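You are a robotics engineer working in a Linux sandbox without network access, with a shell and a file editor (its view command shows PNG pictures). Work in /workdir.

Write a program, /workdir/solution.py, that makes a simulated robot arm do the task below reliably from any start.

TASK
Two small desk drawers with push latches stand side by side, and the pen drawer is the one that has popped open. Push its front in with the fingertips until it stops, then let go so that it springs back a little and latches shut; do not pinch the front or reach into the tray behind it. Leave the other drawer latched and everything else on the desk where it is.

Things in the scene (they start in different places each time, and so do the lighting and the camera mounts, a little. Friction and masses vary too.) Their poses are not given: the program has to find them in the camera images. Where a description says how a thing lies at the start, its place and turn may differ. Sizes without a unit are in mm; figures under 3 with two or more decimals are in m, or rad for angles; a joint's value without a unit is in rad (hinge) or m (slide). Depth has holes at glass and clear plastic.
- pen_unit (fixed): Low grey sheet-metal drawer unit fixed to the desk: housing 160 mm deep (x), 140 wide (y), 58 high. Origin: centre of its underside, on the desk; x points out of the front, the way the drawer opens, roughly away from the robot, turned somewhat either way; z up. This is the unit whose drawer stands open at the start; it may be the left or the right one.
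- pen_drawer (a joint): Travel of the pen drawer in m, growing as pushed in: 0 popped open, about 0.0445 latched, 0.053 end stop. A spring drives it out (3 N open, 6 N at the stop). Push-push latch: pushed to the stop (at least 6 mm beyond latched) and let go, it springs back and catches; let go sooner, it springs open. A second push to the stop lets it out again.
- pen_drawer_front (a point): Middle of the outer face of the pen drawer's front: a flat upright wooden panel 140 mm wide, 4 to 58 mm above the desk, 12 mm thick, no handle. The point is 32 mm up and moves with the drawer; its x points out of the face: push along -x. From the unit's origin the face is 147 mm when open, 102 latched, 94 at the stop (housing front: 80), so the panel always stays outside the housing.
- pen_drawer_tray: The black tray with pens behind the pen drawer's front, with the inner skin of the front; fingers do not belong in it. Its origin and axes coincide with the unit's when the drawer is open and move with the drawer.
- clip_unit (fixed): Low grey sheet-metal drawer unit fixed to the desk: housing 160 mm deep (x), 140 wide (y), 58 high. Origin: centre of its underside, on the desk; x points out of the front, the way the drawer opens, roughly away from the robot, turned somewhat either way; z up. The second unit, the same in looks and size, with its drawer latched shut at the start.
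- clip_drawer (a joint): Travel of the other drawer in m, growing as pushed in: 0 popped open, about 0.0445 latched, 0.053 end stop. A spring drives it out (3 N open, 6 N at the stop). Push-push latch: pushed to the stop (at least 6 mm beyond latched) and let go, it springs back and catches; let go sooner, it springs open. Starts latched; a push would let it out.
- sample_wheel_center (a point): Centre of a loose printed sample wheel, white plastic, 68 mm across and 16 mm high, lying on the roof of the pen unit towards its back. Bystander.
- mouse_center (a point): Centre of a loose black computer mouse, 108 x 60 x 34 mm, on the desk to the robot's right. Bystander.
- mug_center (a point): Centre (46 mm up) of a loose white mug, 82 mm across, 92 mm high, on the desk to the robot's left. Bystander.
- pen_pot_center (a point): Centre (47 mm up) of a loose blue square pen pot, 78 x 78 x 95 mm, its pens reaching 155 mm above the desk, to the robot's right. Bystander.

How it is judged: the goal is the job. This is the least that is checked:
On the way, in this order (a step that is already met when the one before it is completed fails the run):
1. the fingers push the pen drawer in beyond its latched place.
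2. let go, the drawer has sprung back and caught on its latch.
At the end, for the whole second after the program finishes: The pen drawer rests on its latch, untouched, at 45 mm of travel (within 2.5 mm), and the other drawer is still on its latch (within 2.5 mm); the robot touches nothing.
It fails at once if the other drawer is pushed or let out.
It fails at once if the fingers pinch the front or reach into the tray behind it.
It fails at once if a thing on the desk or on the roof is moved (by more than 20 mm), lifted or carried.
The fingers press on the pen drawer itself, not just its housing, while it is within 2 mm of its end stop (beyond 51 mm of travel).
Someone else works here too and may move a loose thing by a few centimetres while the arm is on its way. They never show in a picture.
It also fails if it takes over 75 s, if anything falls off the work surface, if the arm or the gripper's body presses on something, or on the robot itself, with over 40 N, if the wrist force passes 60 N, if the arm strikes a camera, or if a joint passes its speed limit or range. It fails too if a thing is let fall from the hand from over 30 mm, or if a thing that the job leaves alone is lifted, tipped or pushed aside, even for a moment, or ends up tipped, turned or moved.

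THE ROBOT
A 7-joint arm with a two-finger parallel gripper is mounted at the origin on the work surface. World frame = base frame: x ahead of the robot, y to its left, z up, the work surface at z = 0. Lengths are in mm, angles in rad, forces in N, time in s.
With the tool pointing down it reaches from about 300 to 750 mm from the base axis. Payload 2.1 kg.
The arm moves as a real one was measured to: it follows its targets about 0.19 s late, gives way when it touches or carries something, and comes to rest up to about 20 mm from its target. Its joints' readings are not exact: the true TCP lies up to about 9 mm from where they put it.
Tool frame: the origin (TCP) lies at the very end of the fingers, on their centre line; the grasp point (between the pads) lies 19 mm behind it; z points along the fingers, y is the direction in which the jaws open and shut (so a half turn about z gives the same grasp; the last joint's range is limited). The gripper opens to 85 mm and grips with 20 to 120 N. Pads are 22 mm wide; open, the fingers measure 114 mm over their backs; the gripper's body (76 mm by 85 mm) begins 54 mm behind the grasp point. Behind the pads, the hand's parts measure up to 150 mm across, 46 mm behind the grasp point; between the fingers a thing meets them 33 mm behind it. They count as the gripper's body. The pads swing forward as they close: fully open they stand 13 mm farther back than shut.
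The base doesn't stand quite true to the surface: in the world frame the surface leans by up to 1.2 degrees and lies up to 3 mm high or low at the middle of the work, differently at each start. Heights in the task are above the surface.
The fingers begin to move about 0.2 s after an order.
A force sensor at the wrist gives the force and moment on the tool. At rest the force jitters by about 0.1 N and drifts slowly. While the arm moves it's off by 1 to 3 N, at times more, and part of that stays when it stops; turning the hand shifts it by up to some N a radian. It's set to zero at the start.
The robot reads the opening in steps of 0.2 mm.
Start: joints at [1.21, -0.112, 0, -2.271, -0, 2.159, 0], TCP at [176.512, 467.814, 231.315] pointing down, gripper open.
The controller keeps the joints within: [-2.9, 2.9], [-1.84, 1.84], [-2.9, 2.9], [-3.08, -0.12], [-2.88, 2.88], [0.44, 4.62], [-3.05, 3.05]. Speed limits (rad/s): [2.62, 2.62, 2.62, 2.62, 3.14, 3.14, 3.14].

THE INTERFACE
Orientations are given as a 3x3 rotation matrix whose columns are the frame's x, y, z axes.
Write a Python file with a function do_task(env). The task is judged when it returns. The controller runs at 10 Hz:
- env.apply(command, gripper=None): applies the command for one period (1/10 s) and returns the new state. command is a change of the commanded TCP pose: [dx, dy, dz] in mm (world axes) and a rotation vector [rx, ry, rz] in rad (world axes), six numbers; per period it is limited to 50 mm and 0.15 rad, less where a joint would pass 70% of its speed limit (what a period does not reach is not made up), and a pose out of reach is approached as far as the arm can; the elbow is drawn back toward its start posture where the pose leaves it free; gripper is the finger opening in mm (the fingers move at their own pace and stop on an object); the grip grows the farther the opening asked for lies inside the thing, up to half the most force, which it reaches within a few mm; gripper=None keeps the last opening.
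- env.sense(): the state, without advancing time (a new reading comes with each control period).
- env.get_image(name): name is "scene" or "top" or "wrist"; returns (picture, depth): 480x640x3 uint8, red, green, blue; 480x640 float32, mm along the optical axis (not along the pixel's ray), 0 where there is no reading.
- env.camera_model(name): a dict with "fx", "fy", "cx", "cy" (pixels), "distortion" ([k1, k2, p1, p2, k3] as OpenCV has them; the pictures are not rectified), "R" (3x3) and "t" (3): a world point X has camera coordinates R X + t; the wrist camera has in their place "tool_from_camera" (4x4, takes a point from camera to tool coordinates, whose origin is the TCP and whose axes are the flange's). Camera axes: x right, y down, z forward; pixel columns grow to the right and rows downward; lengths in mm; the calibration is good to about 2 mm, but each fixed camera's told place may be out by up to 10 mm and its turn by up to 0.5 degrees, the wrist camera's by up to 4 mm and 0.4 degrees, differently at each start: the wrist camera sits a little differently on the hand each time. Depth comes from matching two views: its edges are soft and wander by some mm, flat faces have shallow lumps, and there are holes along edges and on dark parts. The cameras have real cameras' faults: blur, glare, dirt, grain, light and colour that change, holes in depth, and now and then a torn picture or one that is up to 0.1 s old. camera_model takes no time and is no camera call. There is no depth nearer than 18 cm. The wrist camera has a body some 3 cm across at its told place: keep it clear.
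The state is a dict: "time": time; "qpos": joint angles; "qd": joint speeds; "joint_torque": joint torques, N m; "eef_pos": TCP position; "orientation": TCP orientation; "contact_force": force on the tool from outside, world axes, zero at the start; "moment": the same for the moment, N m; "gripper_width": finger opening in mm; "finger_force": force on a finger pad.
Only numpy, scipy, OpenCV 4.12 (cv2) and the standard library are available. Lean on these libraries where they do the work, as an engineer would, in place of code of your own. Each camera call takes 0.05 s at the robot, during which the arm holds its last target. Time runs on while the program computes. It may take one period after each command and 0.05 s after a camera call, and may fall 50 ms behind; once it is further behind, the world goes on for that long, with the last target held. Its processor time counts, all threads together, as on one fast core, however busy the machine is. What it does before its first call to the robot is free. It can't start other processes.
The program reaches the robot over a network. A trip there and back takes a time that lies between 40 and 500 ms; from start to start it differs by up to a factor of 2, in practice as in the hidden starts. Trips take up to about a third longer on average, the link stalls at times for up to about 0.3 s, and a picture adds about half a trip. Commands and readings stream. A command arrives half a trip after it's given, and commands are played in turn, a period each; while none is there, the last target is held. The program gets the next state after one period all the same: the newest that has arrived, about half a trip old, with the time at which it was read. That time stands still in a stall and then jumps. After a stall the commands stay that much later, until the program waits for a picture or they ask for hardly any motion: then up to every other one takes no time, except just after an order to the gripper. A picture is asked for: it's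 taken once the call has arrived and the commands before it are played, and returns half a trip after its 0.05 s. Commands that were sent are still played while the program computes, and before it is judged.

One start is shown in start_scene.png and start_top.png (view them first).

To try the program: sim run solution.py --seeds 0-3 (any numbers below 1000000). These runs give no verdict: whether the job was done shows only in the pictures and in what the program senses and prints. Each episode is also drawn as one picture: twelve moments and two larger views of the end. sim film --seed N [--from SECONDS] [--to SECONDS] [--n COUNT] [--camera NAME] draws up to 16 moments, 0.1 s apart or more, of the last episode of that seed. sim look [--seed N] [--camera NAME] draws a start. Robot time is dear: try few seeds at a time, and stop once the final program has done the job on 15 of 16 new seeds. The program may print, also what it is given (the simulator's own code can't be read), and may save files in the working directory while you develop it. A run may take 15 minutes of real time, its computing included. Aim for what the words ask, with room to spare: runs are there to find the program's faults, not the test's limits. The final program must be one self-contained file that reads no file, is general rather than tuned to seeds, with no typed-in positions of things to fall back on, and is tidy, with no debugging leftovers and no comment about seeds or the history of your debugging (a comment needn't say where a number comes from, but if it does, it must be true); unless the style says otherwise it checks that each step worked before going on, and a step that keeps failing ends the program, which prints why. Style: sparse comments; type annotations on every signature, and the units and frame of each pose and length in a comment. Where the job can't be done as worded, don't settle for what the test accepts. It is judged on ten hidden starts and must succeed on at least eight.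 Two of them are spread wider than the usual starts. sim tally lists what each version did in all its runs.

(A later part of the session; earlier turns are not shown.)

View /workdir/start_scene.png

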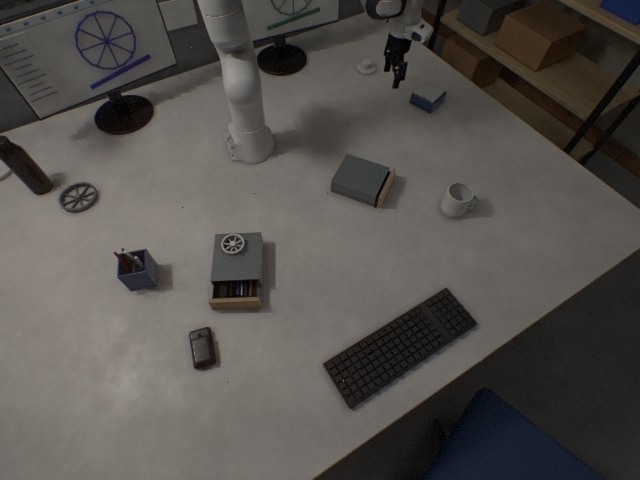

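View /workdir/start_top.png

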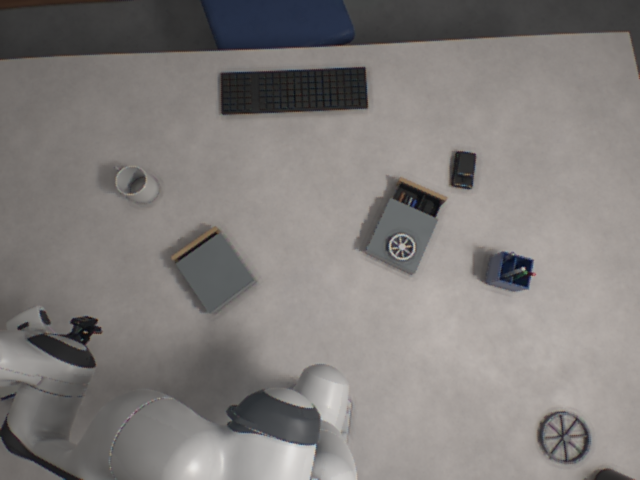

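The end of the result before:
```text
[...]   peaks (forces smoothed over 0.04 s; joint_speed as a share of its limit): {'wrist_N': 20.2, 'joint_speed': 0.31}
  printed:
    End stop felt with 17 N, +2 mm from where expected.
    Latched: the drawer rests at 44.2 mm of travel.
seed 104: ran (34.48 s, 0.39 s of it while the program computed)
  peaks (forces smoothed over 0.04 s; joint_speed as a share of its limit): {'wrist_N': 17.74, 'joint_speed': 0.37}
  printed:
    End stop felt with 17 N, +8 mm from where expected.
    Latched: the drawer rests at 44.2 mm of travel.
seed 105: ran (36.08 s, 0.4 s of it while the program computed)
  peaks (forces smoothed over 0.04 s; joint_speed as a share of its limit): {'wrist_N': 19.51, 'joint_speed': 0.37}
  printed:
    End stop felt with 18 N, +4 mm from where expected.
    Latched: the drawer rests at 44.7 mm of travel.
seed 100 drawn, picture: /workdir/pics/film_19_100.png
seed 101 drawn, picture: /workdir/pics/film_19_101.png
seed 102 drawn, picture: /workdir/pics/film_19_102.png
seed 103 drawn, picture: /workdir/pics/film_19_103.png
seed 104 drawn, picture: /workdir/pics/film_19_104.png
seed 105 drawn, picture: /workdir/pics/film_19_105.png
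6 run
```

```bash
cd /workdir; cat > mon.py <<'E'
import sys,glob,cv2,numpy as np
T=[]
for s in range(int(sys.argv[1]),int(sys.argv[2])+1):
    im=cv2.imread(glob.glob(f'pics/film_*_{s}.png')[0]);a=im[:225,:300];b=im[450:675,900:];z=lambda i:cv2.resize(i,(480,360))
    T.append(np.hstack([z(a),z(b),z(cv2.convertScaleAbs(cv2.absdiff(a,b),alpha=3)),z(im[675:,:600])]))
cv2.imwrite(sys.argv[3],np.vstack(T))
E
python3 mon.py 100 105 a.png
```

View /workdir/a.png

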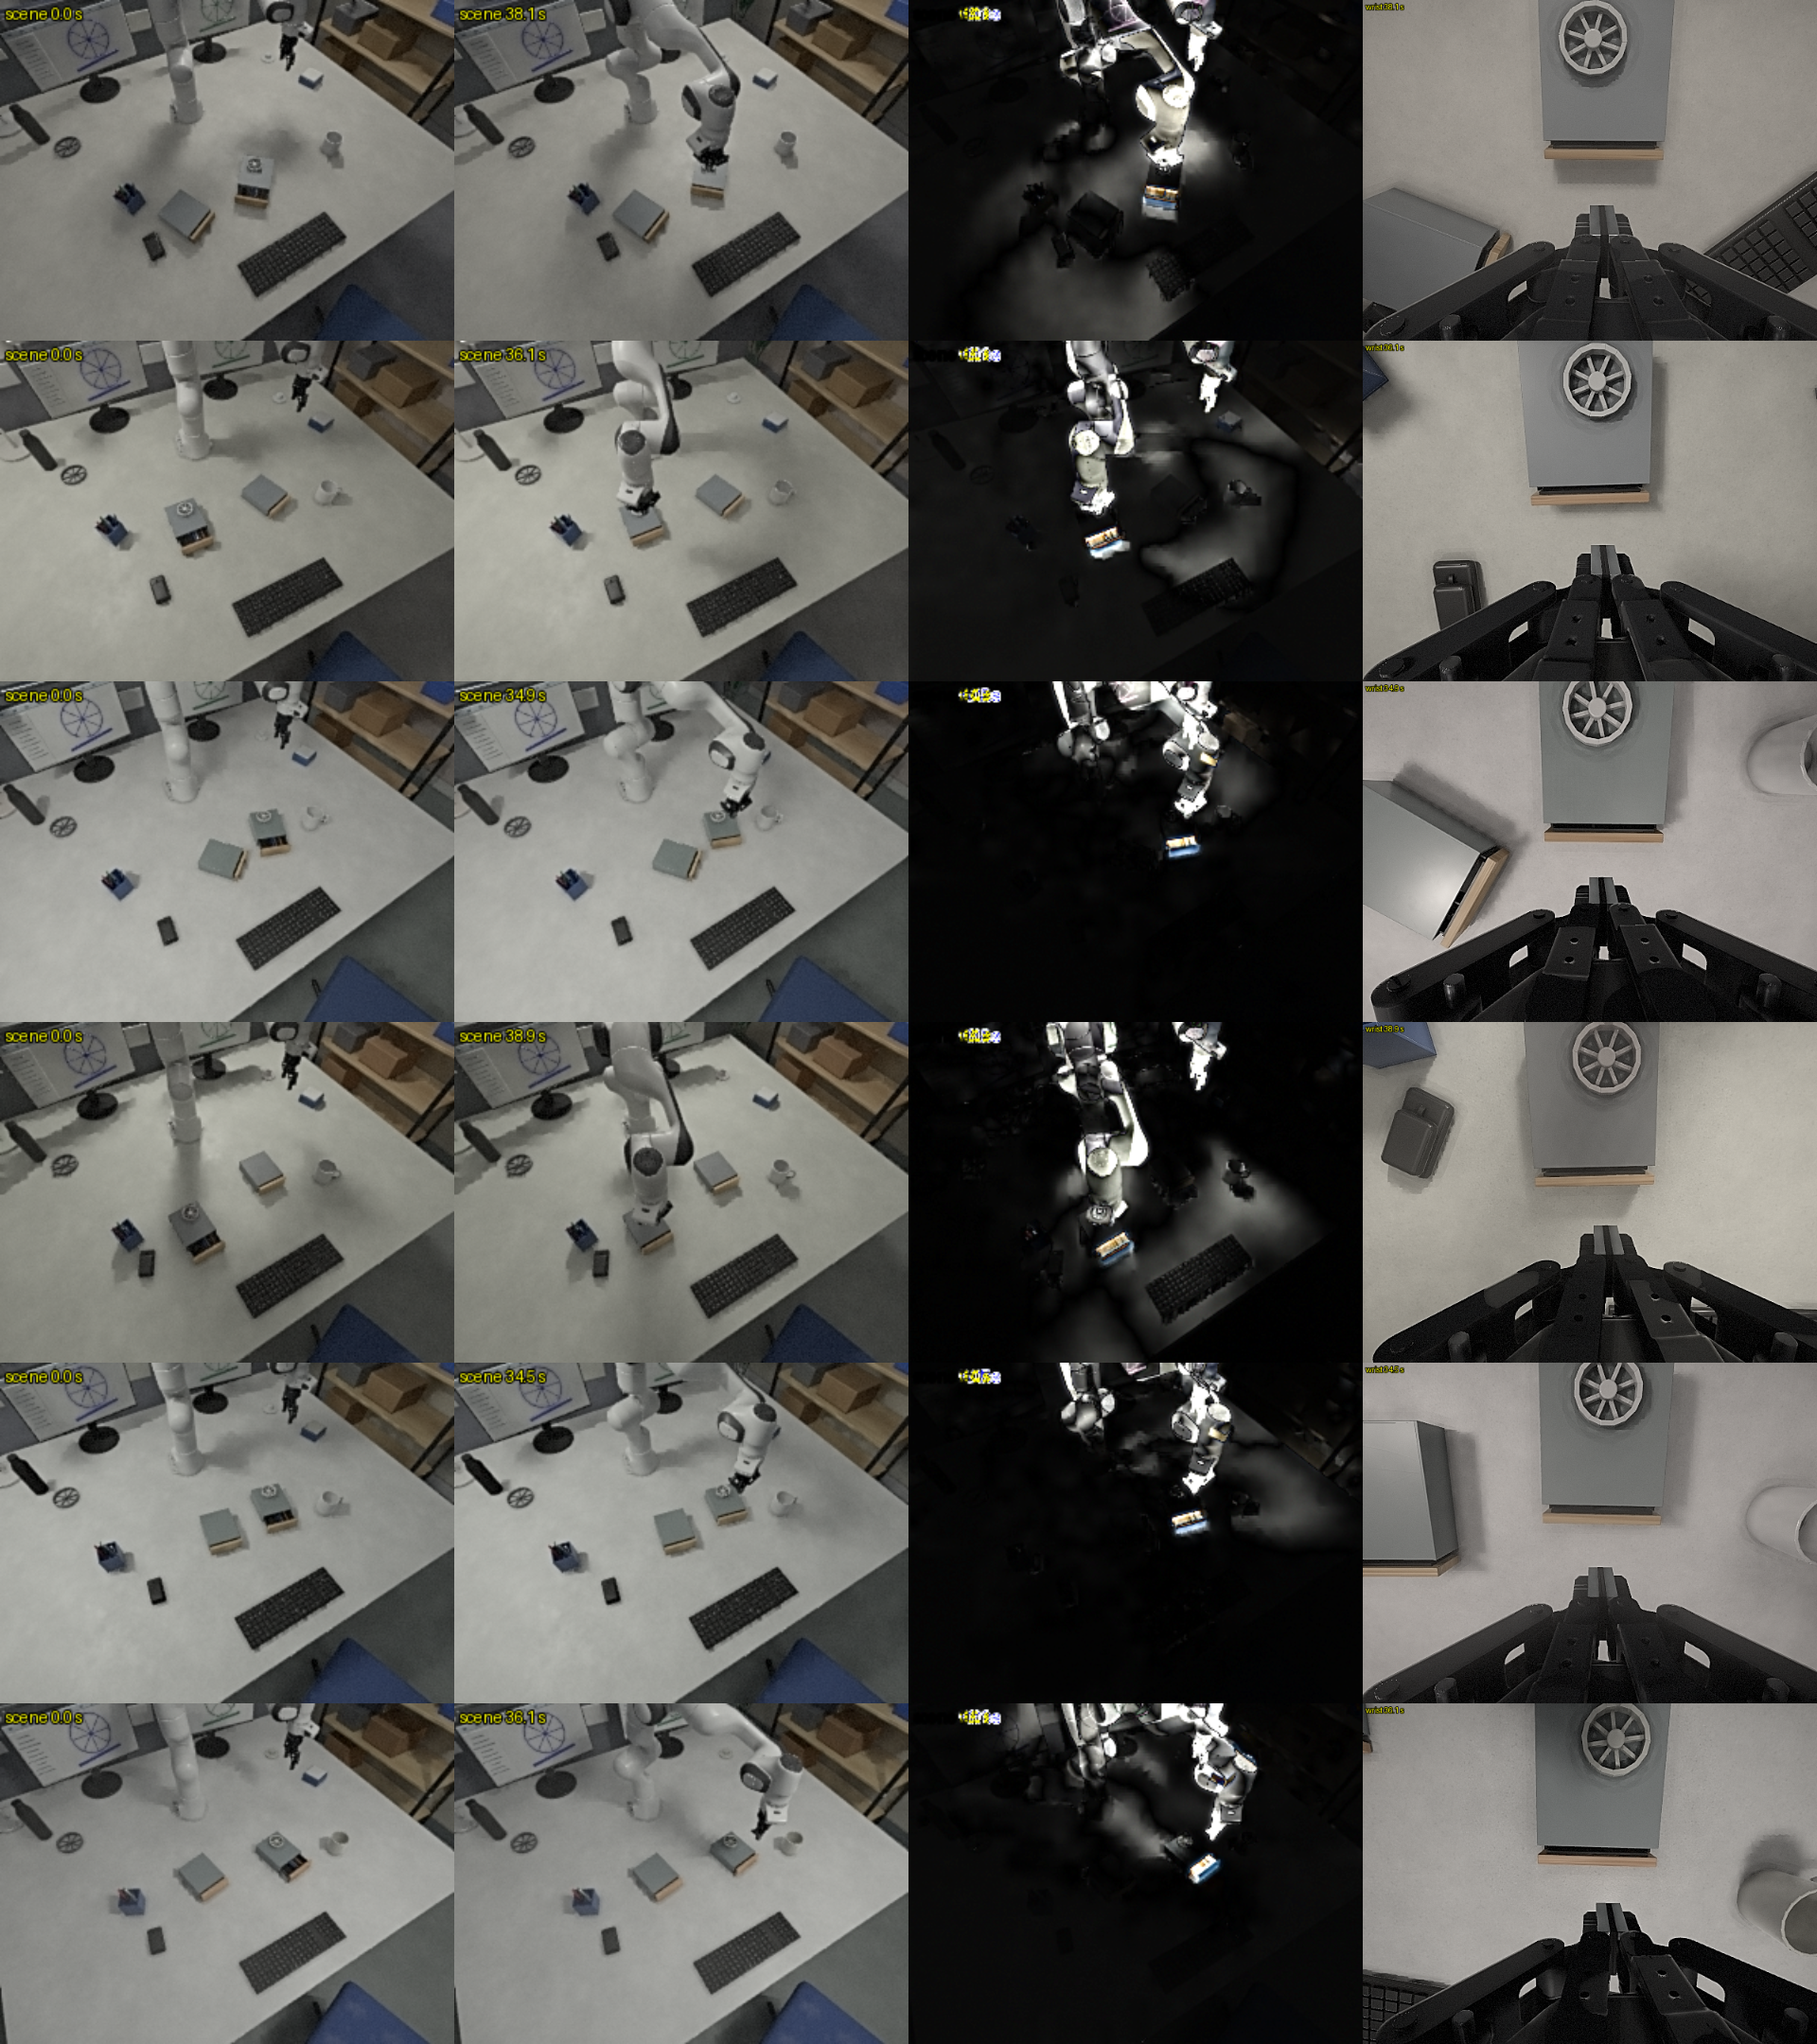

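```bash
cd /workdir; sim run solution.py --seeds 106-110 | grep -v drawn | tee o.txt; python3 mon.py 106 110 a.png; if ! grep -qE 'Giving|broken' o.txt; then sim run solution.py --seeds 111-115 | grep -v drawn; python3 mon.py 111 115 b.png; fi; sim tally
```

View /workdir/a.png

View /workdir/b.png

```text
seed 106: ran (36.4 s, 0.38 s of it while the program computed)
  peaks (forces smoothed over 0.04 s; joint_speed as a share of its limit): {'wrist_N': 18.39, 'joint_speed': 0.42}
  printed:
    End stop felt with 17 N, +3 mm from where expected.
    Latched: the drawer rests at 44.7 mm of travel.
seed 107: ran (36.56 s, 0.38 s of it while the program computed)
  peaks (forces smoothed over 0.04 s; joint_speed as a share of its limit): {'wrist_N': 18.9, 'joint_speed': 0.39}
  printed:
    End stop felt with 18 N, +6 mm from where expected.
    Latched: the drawer rests at 44.8 mm of travel.
seed 108: ran (38.05 s, 0.38 s of it while the program computed)
  peaks (forces smoothed over 0.04 s; joint_speed as a share of its limit): {'wrist_N': 20.42, 'joint_speed': 0.29}
  printed:
    End stop felt with 17 N, +7 mm from where expected.
    Latched: the drawer rests at 44.9 mm of travel.
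seed 109: ran (37.32 s, 0.32 s of it while the program computed)
  peaks (forces smoothed over 0.04 s; joint_speed as a share of its limit): {'wrist_N': 18.69, 'joint_speed': 0.41}
  printed:
    End stop felt with 17 N, +2 mm from where expected.
    Latched: the drawer rests at 44.5 mm of travel.
seed 110: ran (35.52 s, 0.36 s of it while the program computed)
  peaks (forces smoothed over 0.04 s; joint_speed as a share of its limit): {'wrist_N': 18.39, 'joint_speed': 0.38}
  printed:
    End stop felt with 17 N, +2 mm from where expected.
    Latched: the drawer rests at 45.7 mm of travel.
5 run
seed 111: ran (33.83 s, 0.42 s of it while the program computed)
  peaks (forces smoothed over 0.04 s; joint_speed as a share of its limit): {'wrist_N': 17.67, 'joint_speed': 0.44}
  printed:
    End stop felt with 17 N, +5 mm from where expected.
    Latched: the drawer rests at 44.4 mm of travel.
seed 112: ran (35.63 s, 0.38 s of it while the program computed)
  peaks (forces smoothed over 0.04 s; joint_speed as a share of its limit): {'wrist_N': 18.02, 'joint_speed': 0.34}
  printed:
    End stop felt with 17 N, +5 mm from where expected.
    Latched: the drawer rests at 43.7 mm of travel.
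seed 113: ran (33.73 s, 0.4 s of it while the program computed)
  peaks (forces smoothed over 0.04 s; joint_speed as a share of its limit): {'wrist_N': 18.38, 'joint_speed': 0.38}
  printed:
    End stop felt with 18 N, +0 mm from where expected.
    Latched: the drawer rests at 44.4 mm of travel.
seed 114: ran (36.17 s, 0.4 s of it while the program computed)
  peaks (forces smoothed over 0.04 s; joint_speed as a share of its limit): {'wrist_N': 18.72, 'joint_speed': 0.4}
  printed:
    End stop felt with 17 N, +3 mm from where expected.
    Latched: the drawer rests at 44.3 mm of travel.
seed 115: ran (33.87 s, 0.38 s of it while the program computed)
  peaks (forces smoothed over 0.04 s; joint_speed as a share of its limit): {'wrist_N': 17.78, 'joint_speed': 0.37}
  printed:
    End stop felt with 17 N, -1 mm from where expected.
    Latched: the drawer rests at 43.4 mm of travel.
5 run
version 1, grab.py: 4 runs, on seeds 0-3; peak wrist force 0 N, highest fall 0 mm, largest shift of a thing to be left alone 0 mm
version 2, dbg.py: 4 runs, on seeds 0,2,5,7; peak wrist force 22 N, highest fall 0 mm, largest shift of a thing to be left alone 0 mm
version 3, dbg.py: 3 runs, on seeds 7-9; peak wrist force 18 N, highest fall 0 mm, largest shift of a thing to be left alone 0 mm
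version 4, t1.py: 1 runs, on seeds 10; peak wrist force 17 N, highest fall 0 mm, largest shift of a thing to be left alone 0 mm
version 5, t2.py: 1 runs, on seeds 11; peak wrist force 18 N, highest fall 0 mm, largest shift of a thing to be left alone 0 mm
version 6, solution.py as it stands: 16 runs, on seeds 100-115; peak wrist force 20 N, highest fall 0 mm, largest shift of a thing to be left alone 0 mm
```

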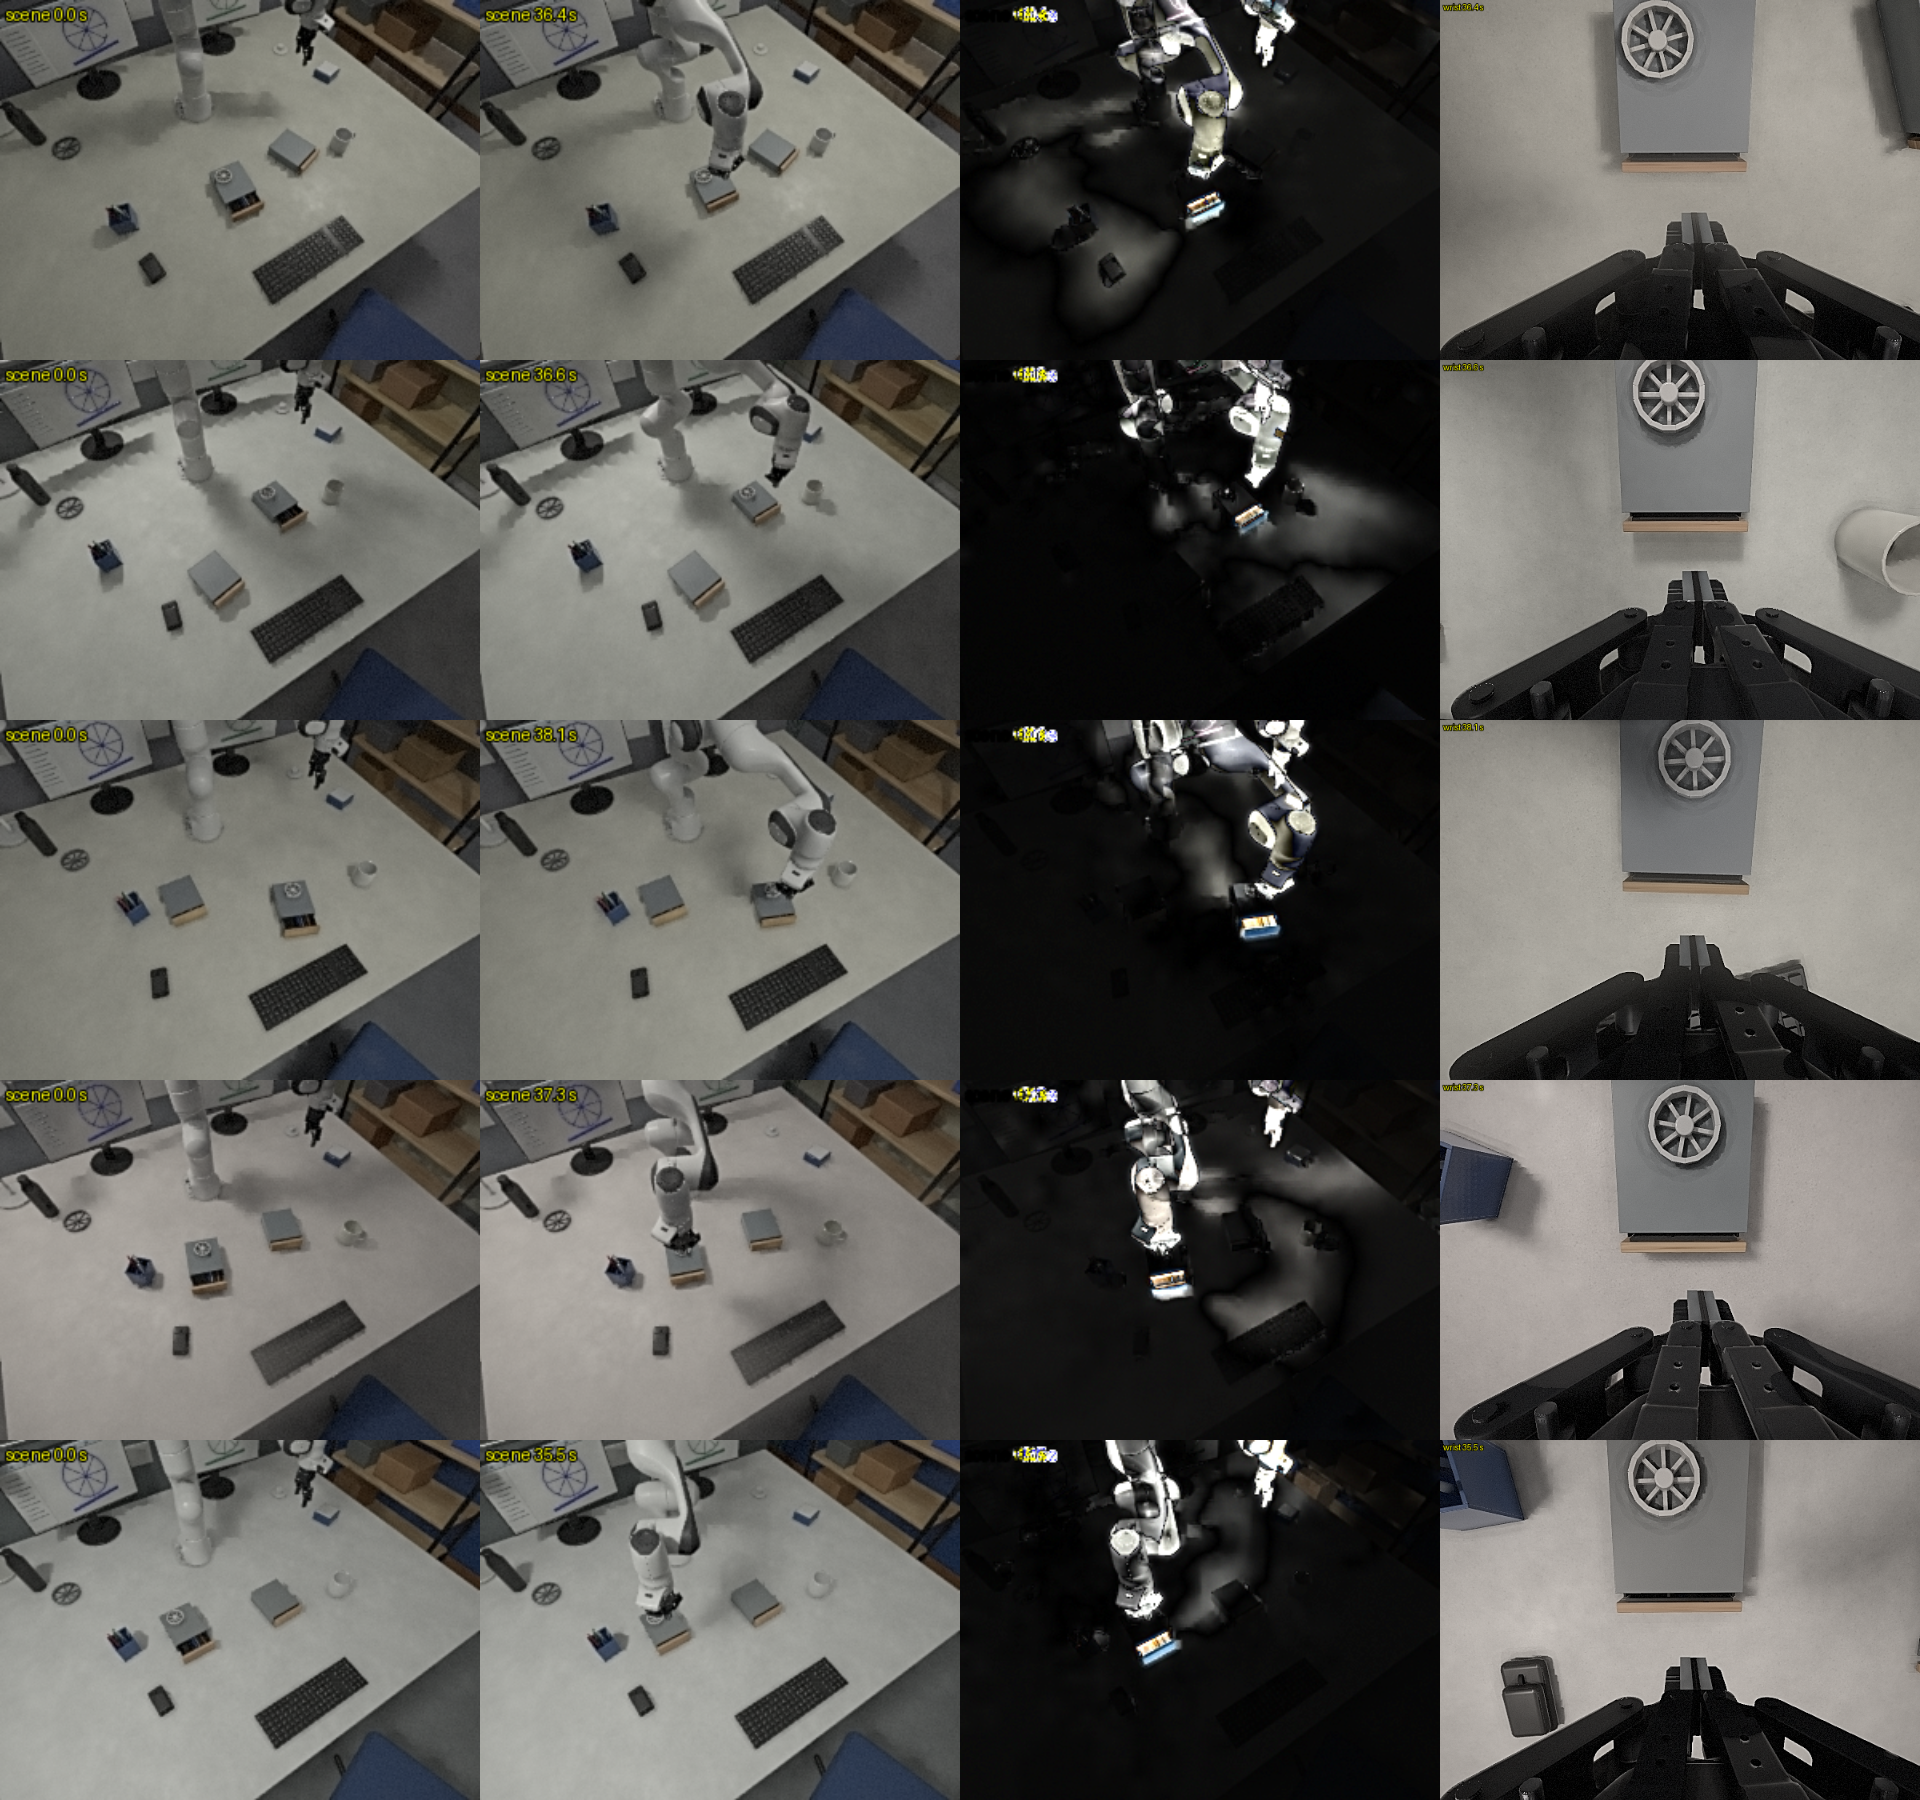

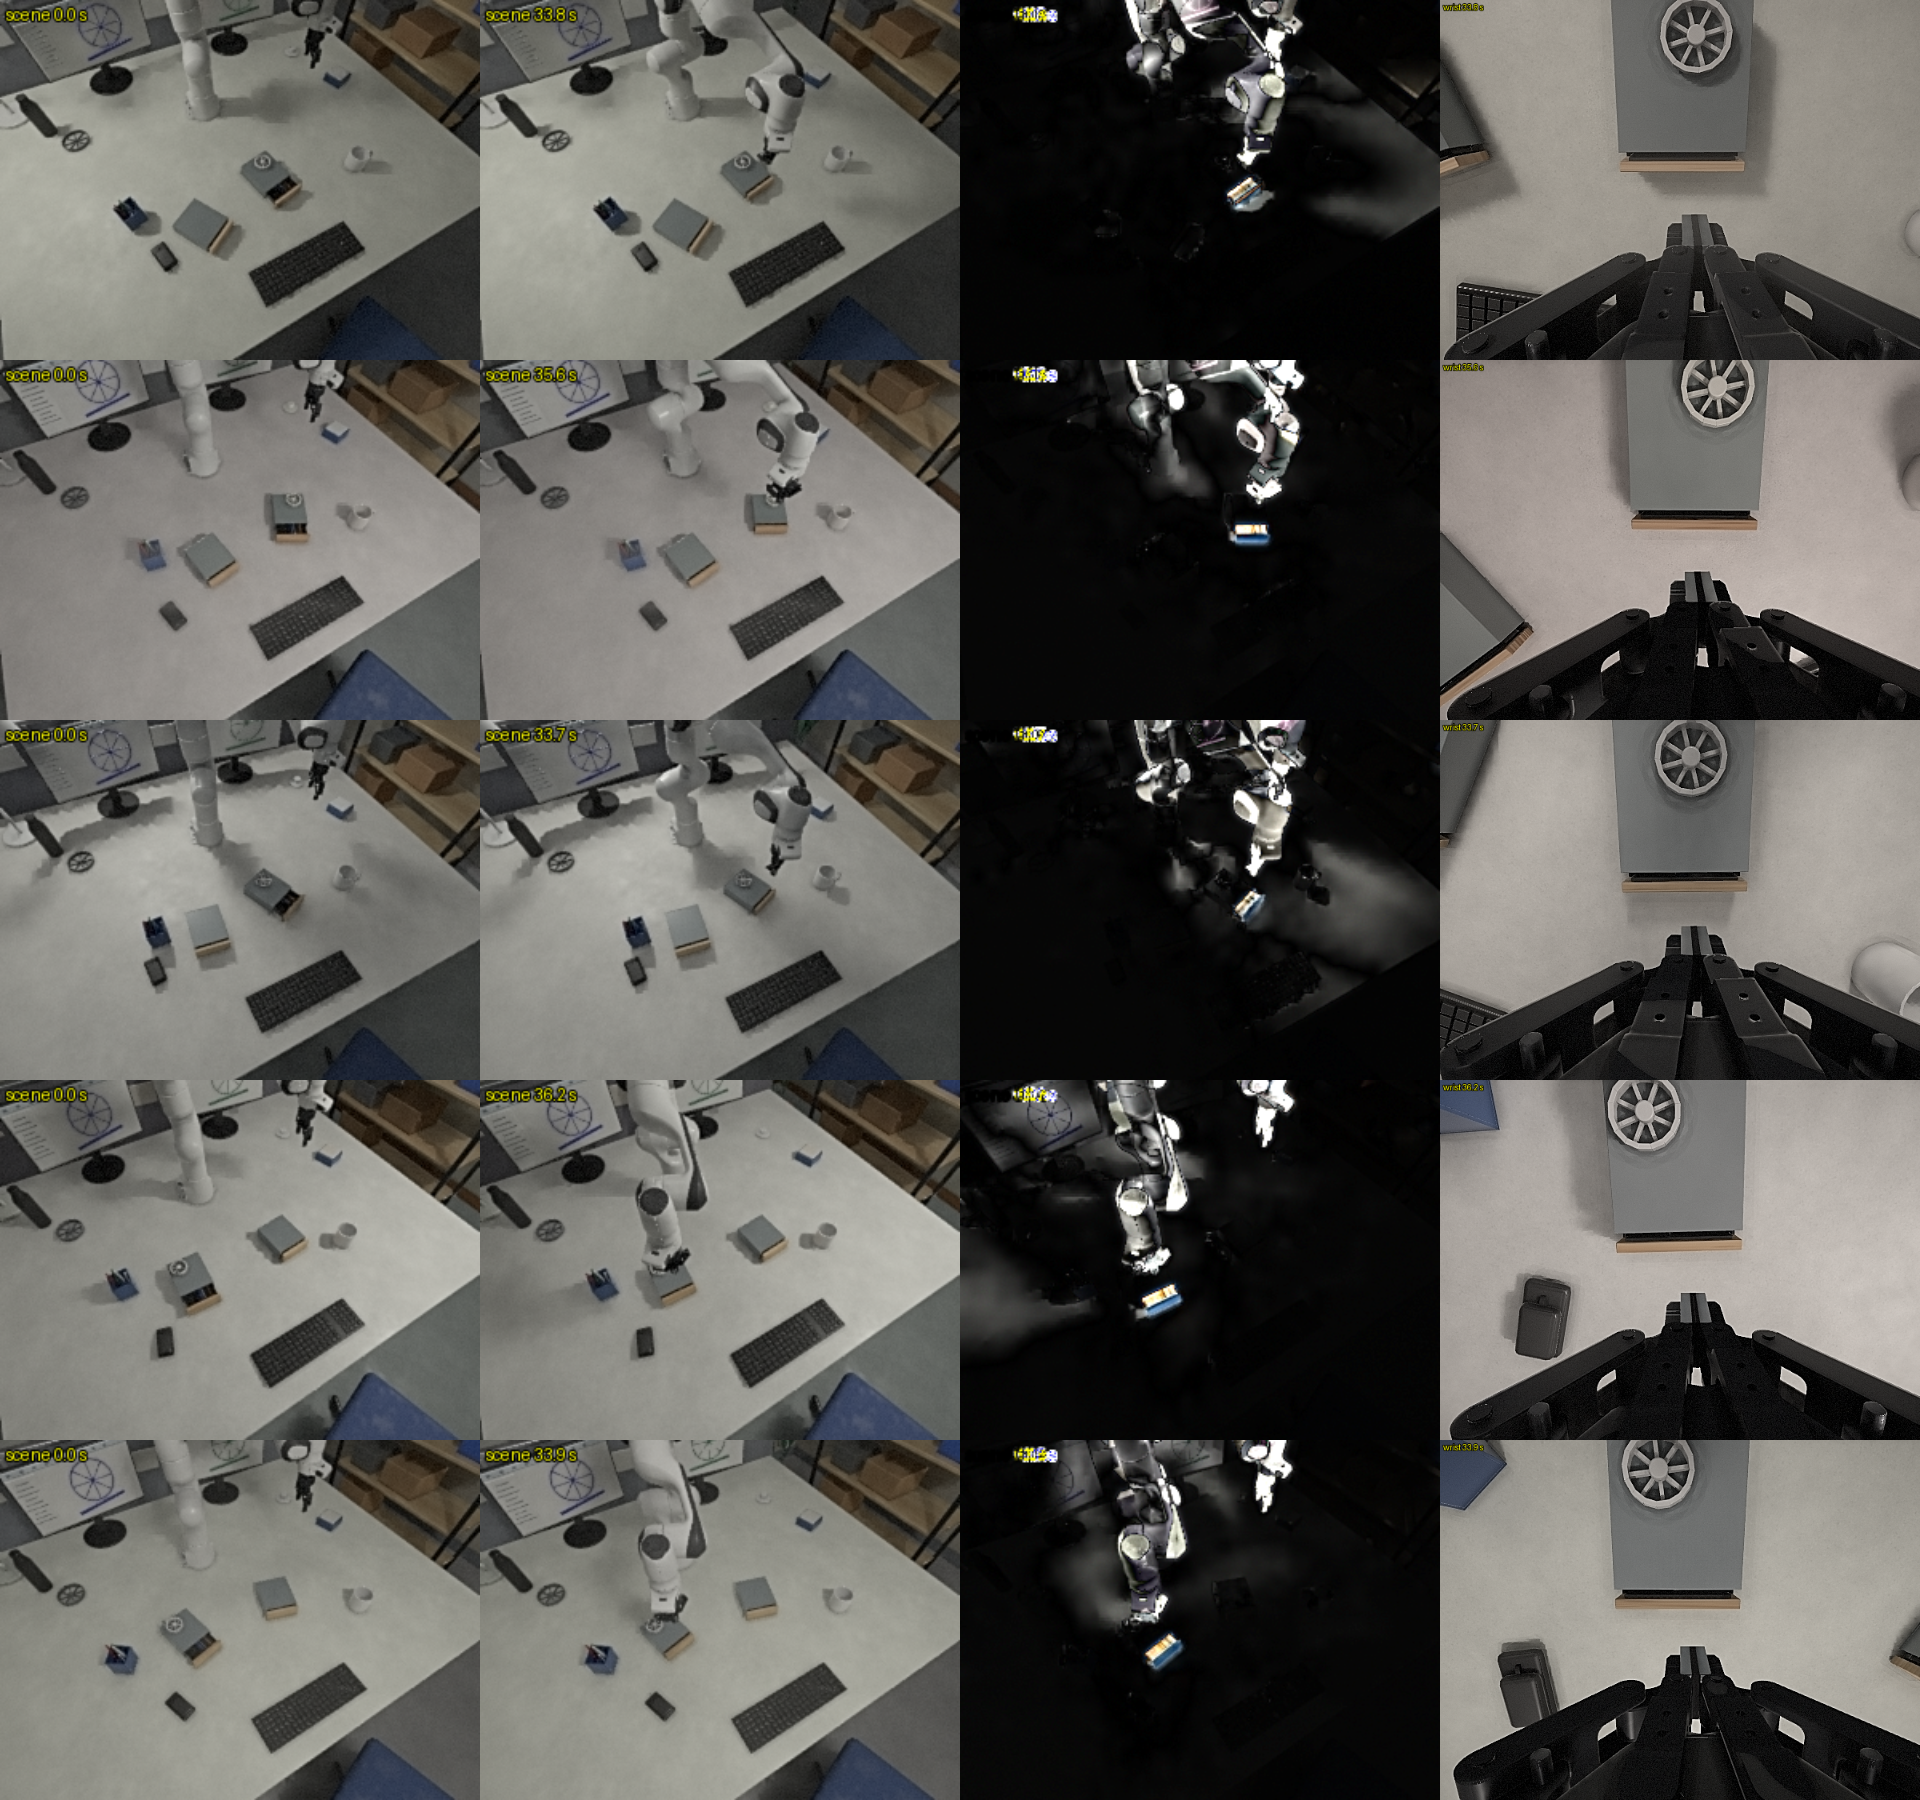

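```bash
cd /workdir; rm -rf d __pycache__ grab.py v.py off.py off2.py off3.py sol_dbg.py dbg.py lg.py t1.py t2.py mon.py tail.txt o.txt a.png b.png c.png; ls; grep -nE '^(import|from) |seed|pickle' solution.py; sim tally | tail -1
```

```text
pics
solution.py
start_scene.png
start_top.png
8:from itertools import product
9:from typing import Any, NamedTuple, Optional
11:import cv2
12:import numpy as np
13:from scipy.optimize import least_squares
14:from scipy.spatial import cKDTree
15:from scipy.spatial.transform import Rotation
16:from scipy.special import expit
version 6, solution.py as it stands: 16 runs, on seeds 100-115; peak wrist force 20 N, highest fall 0 mm, largest shift of a thing to be left alone 0 mm
```

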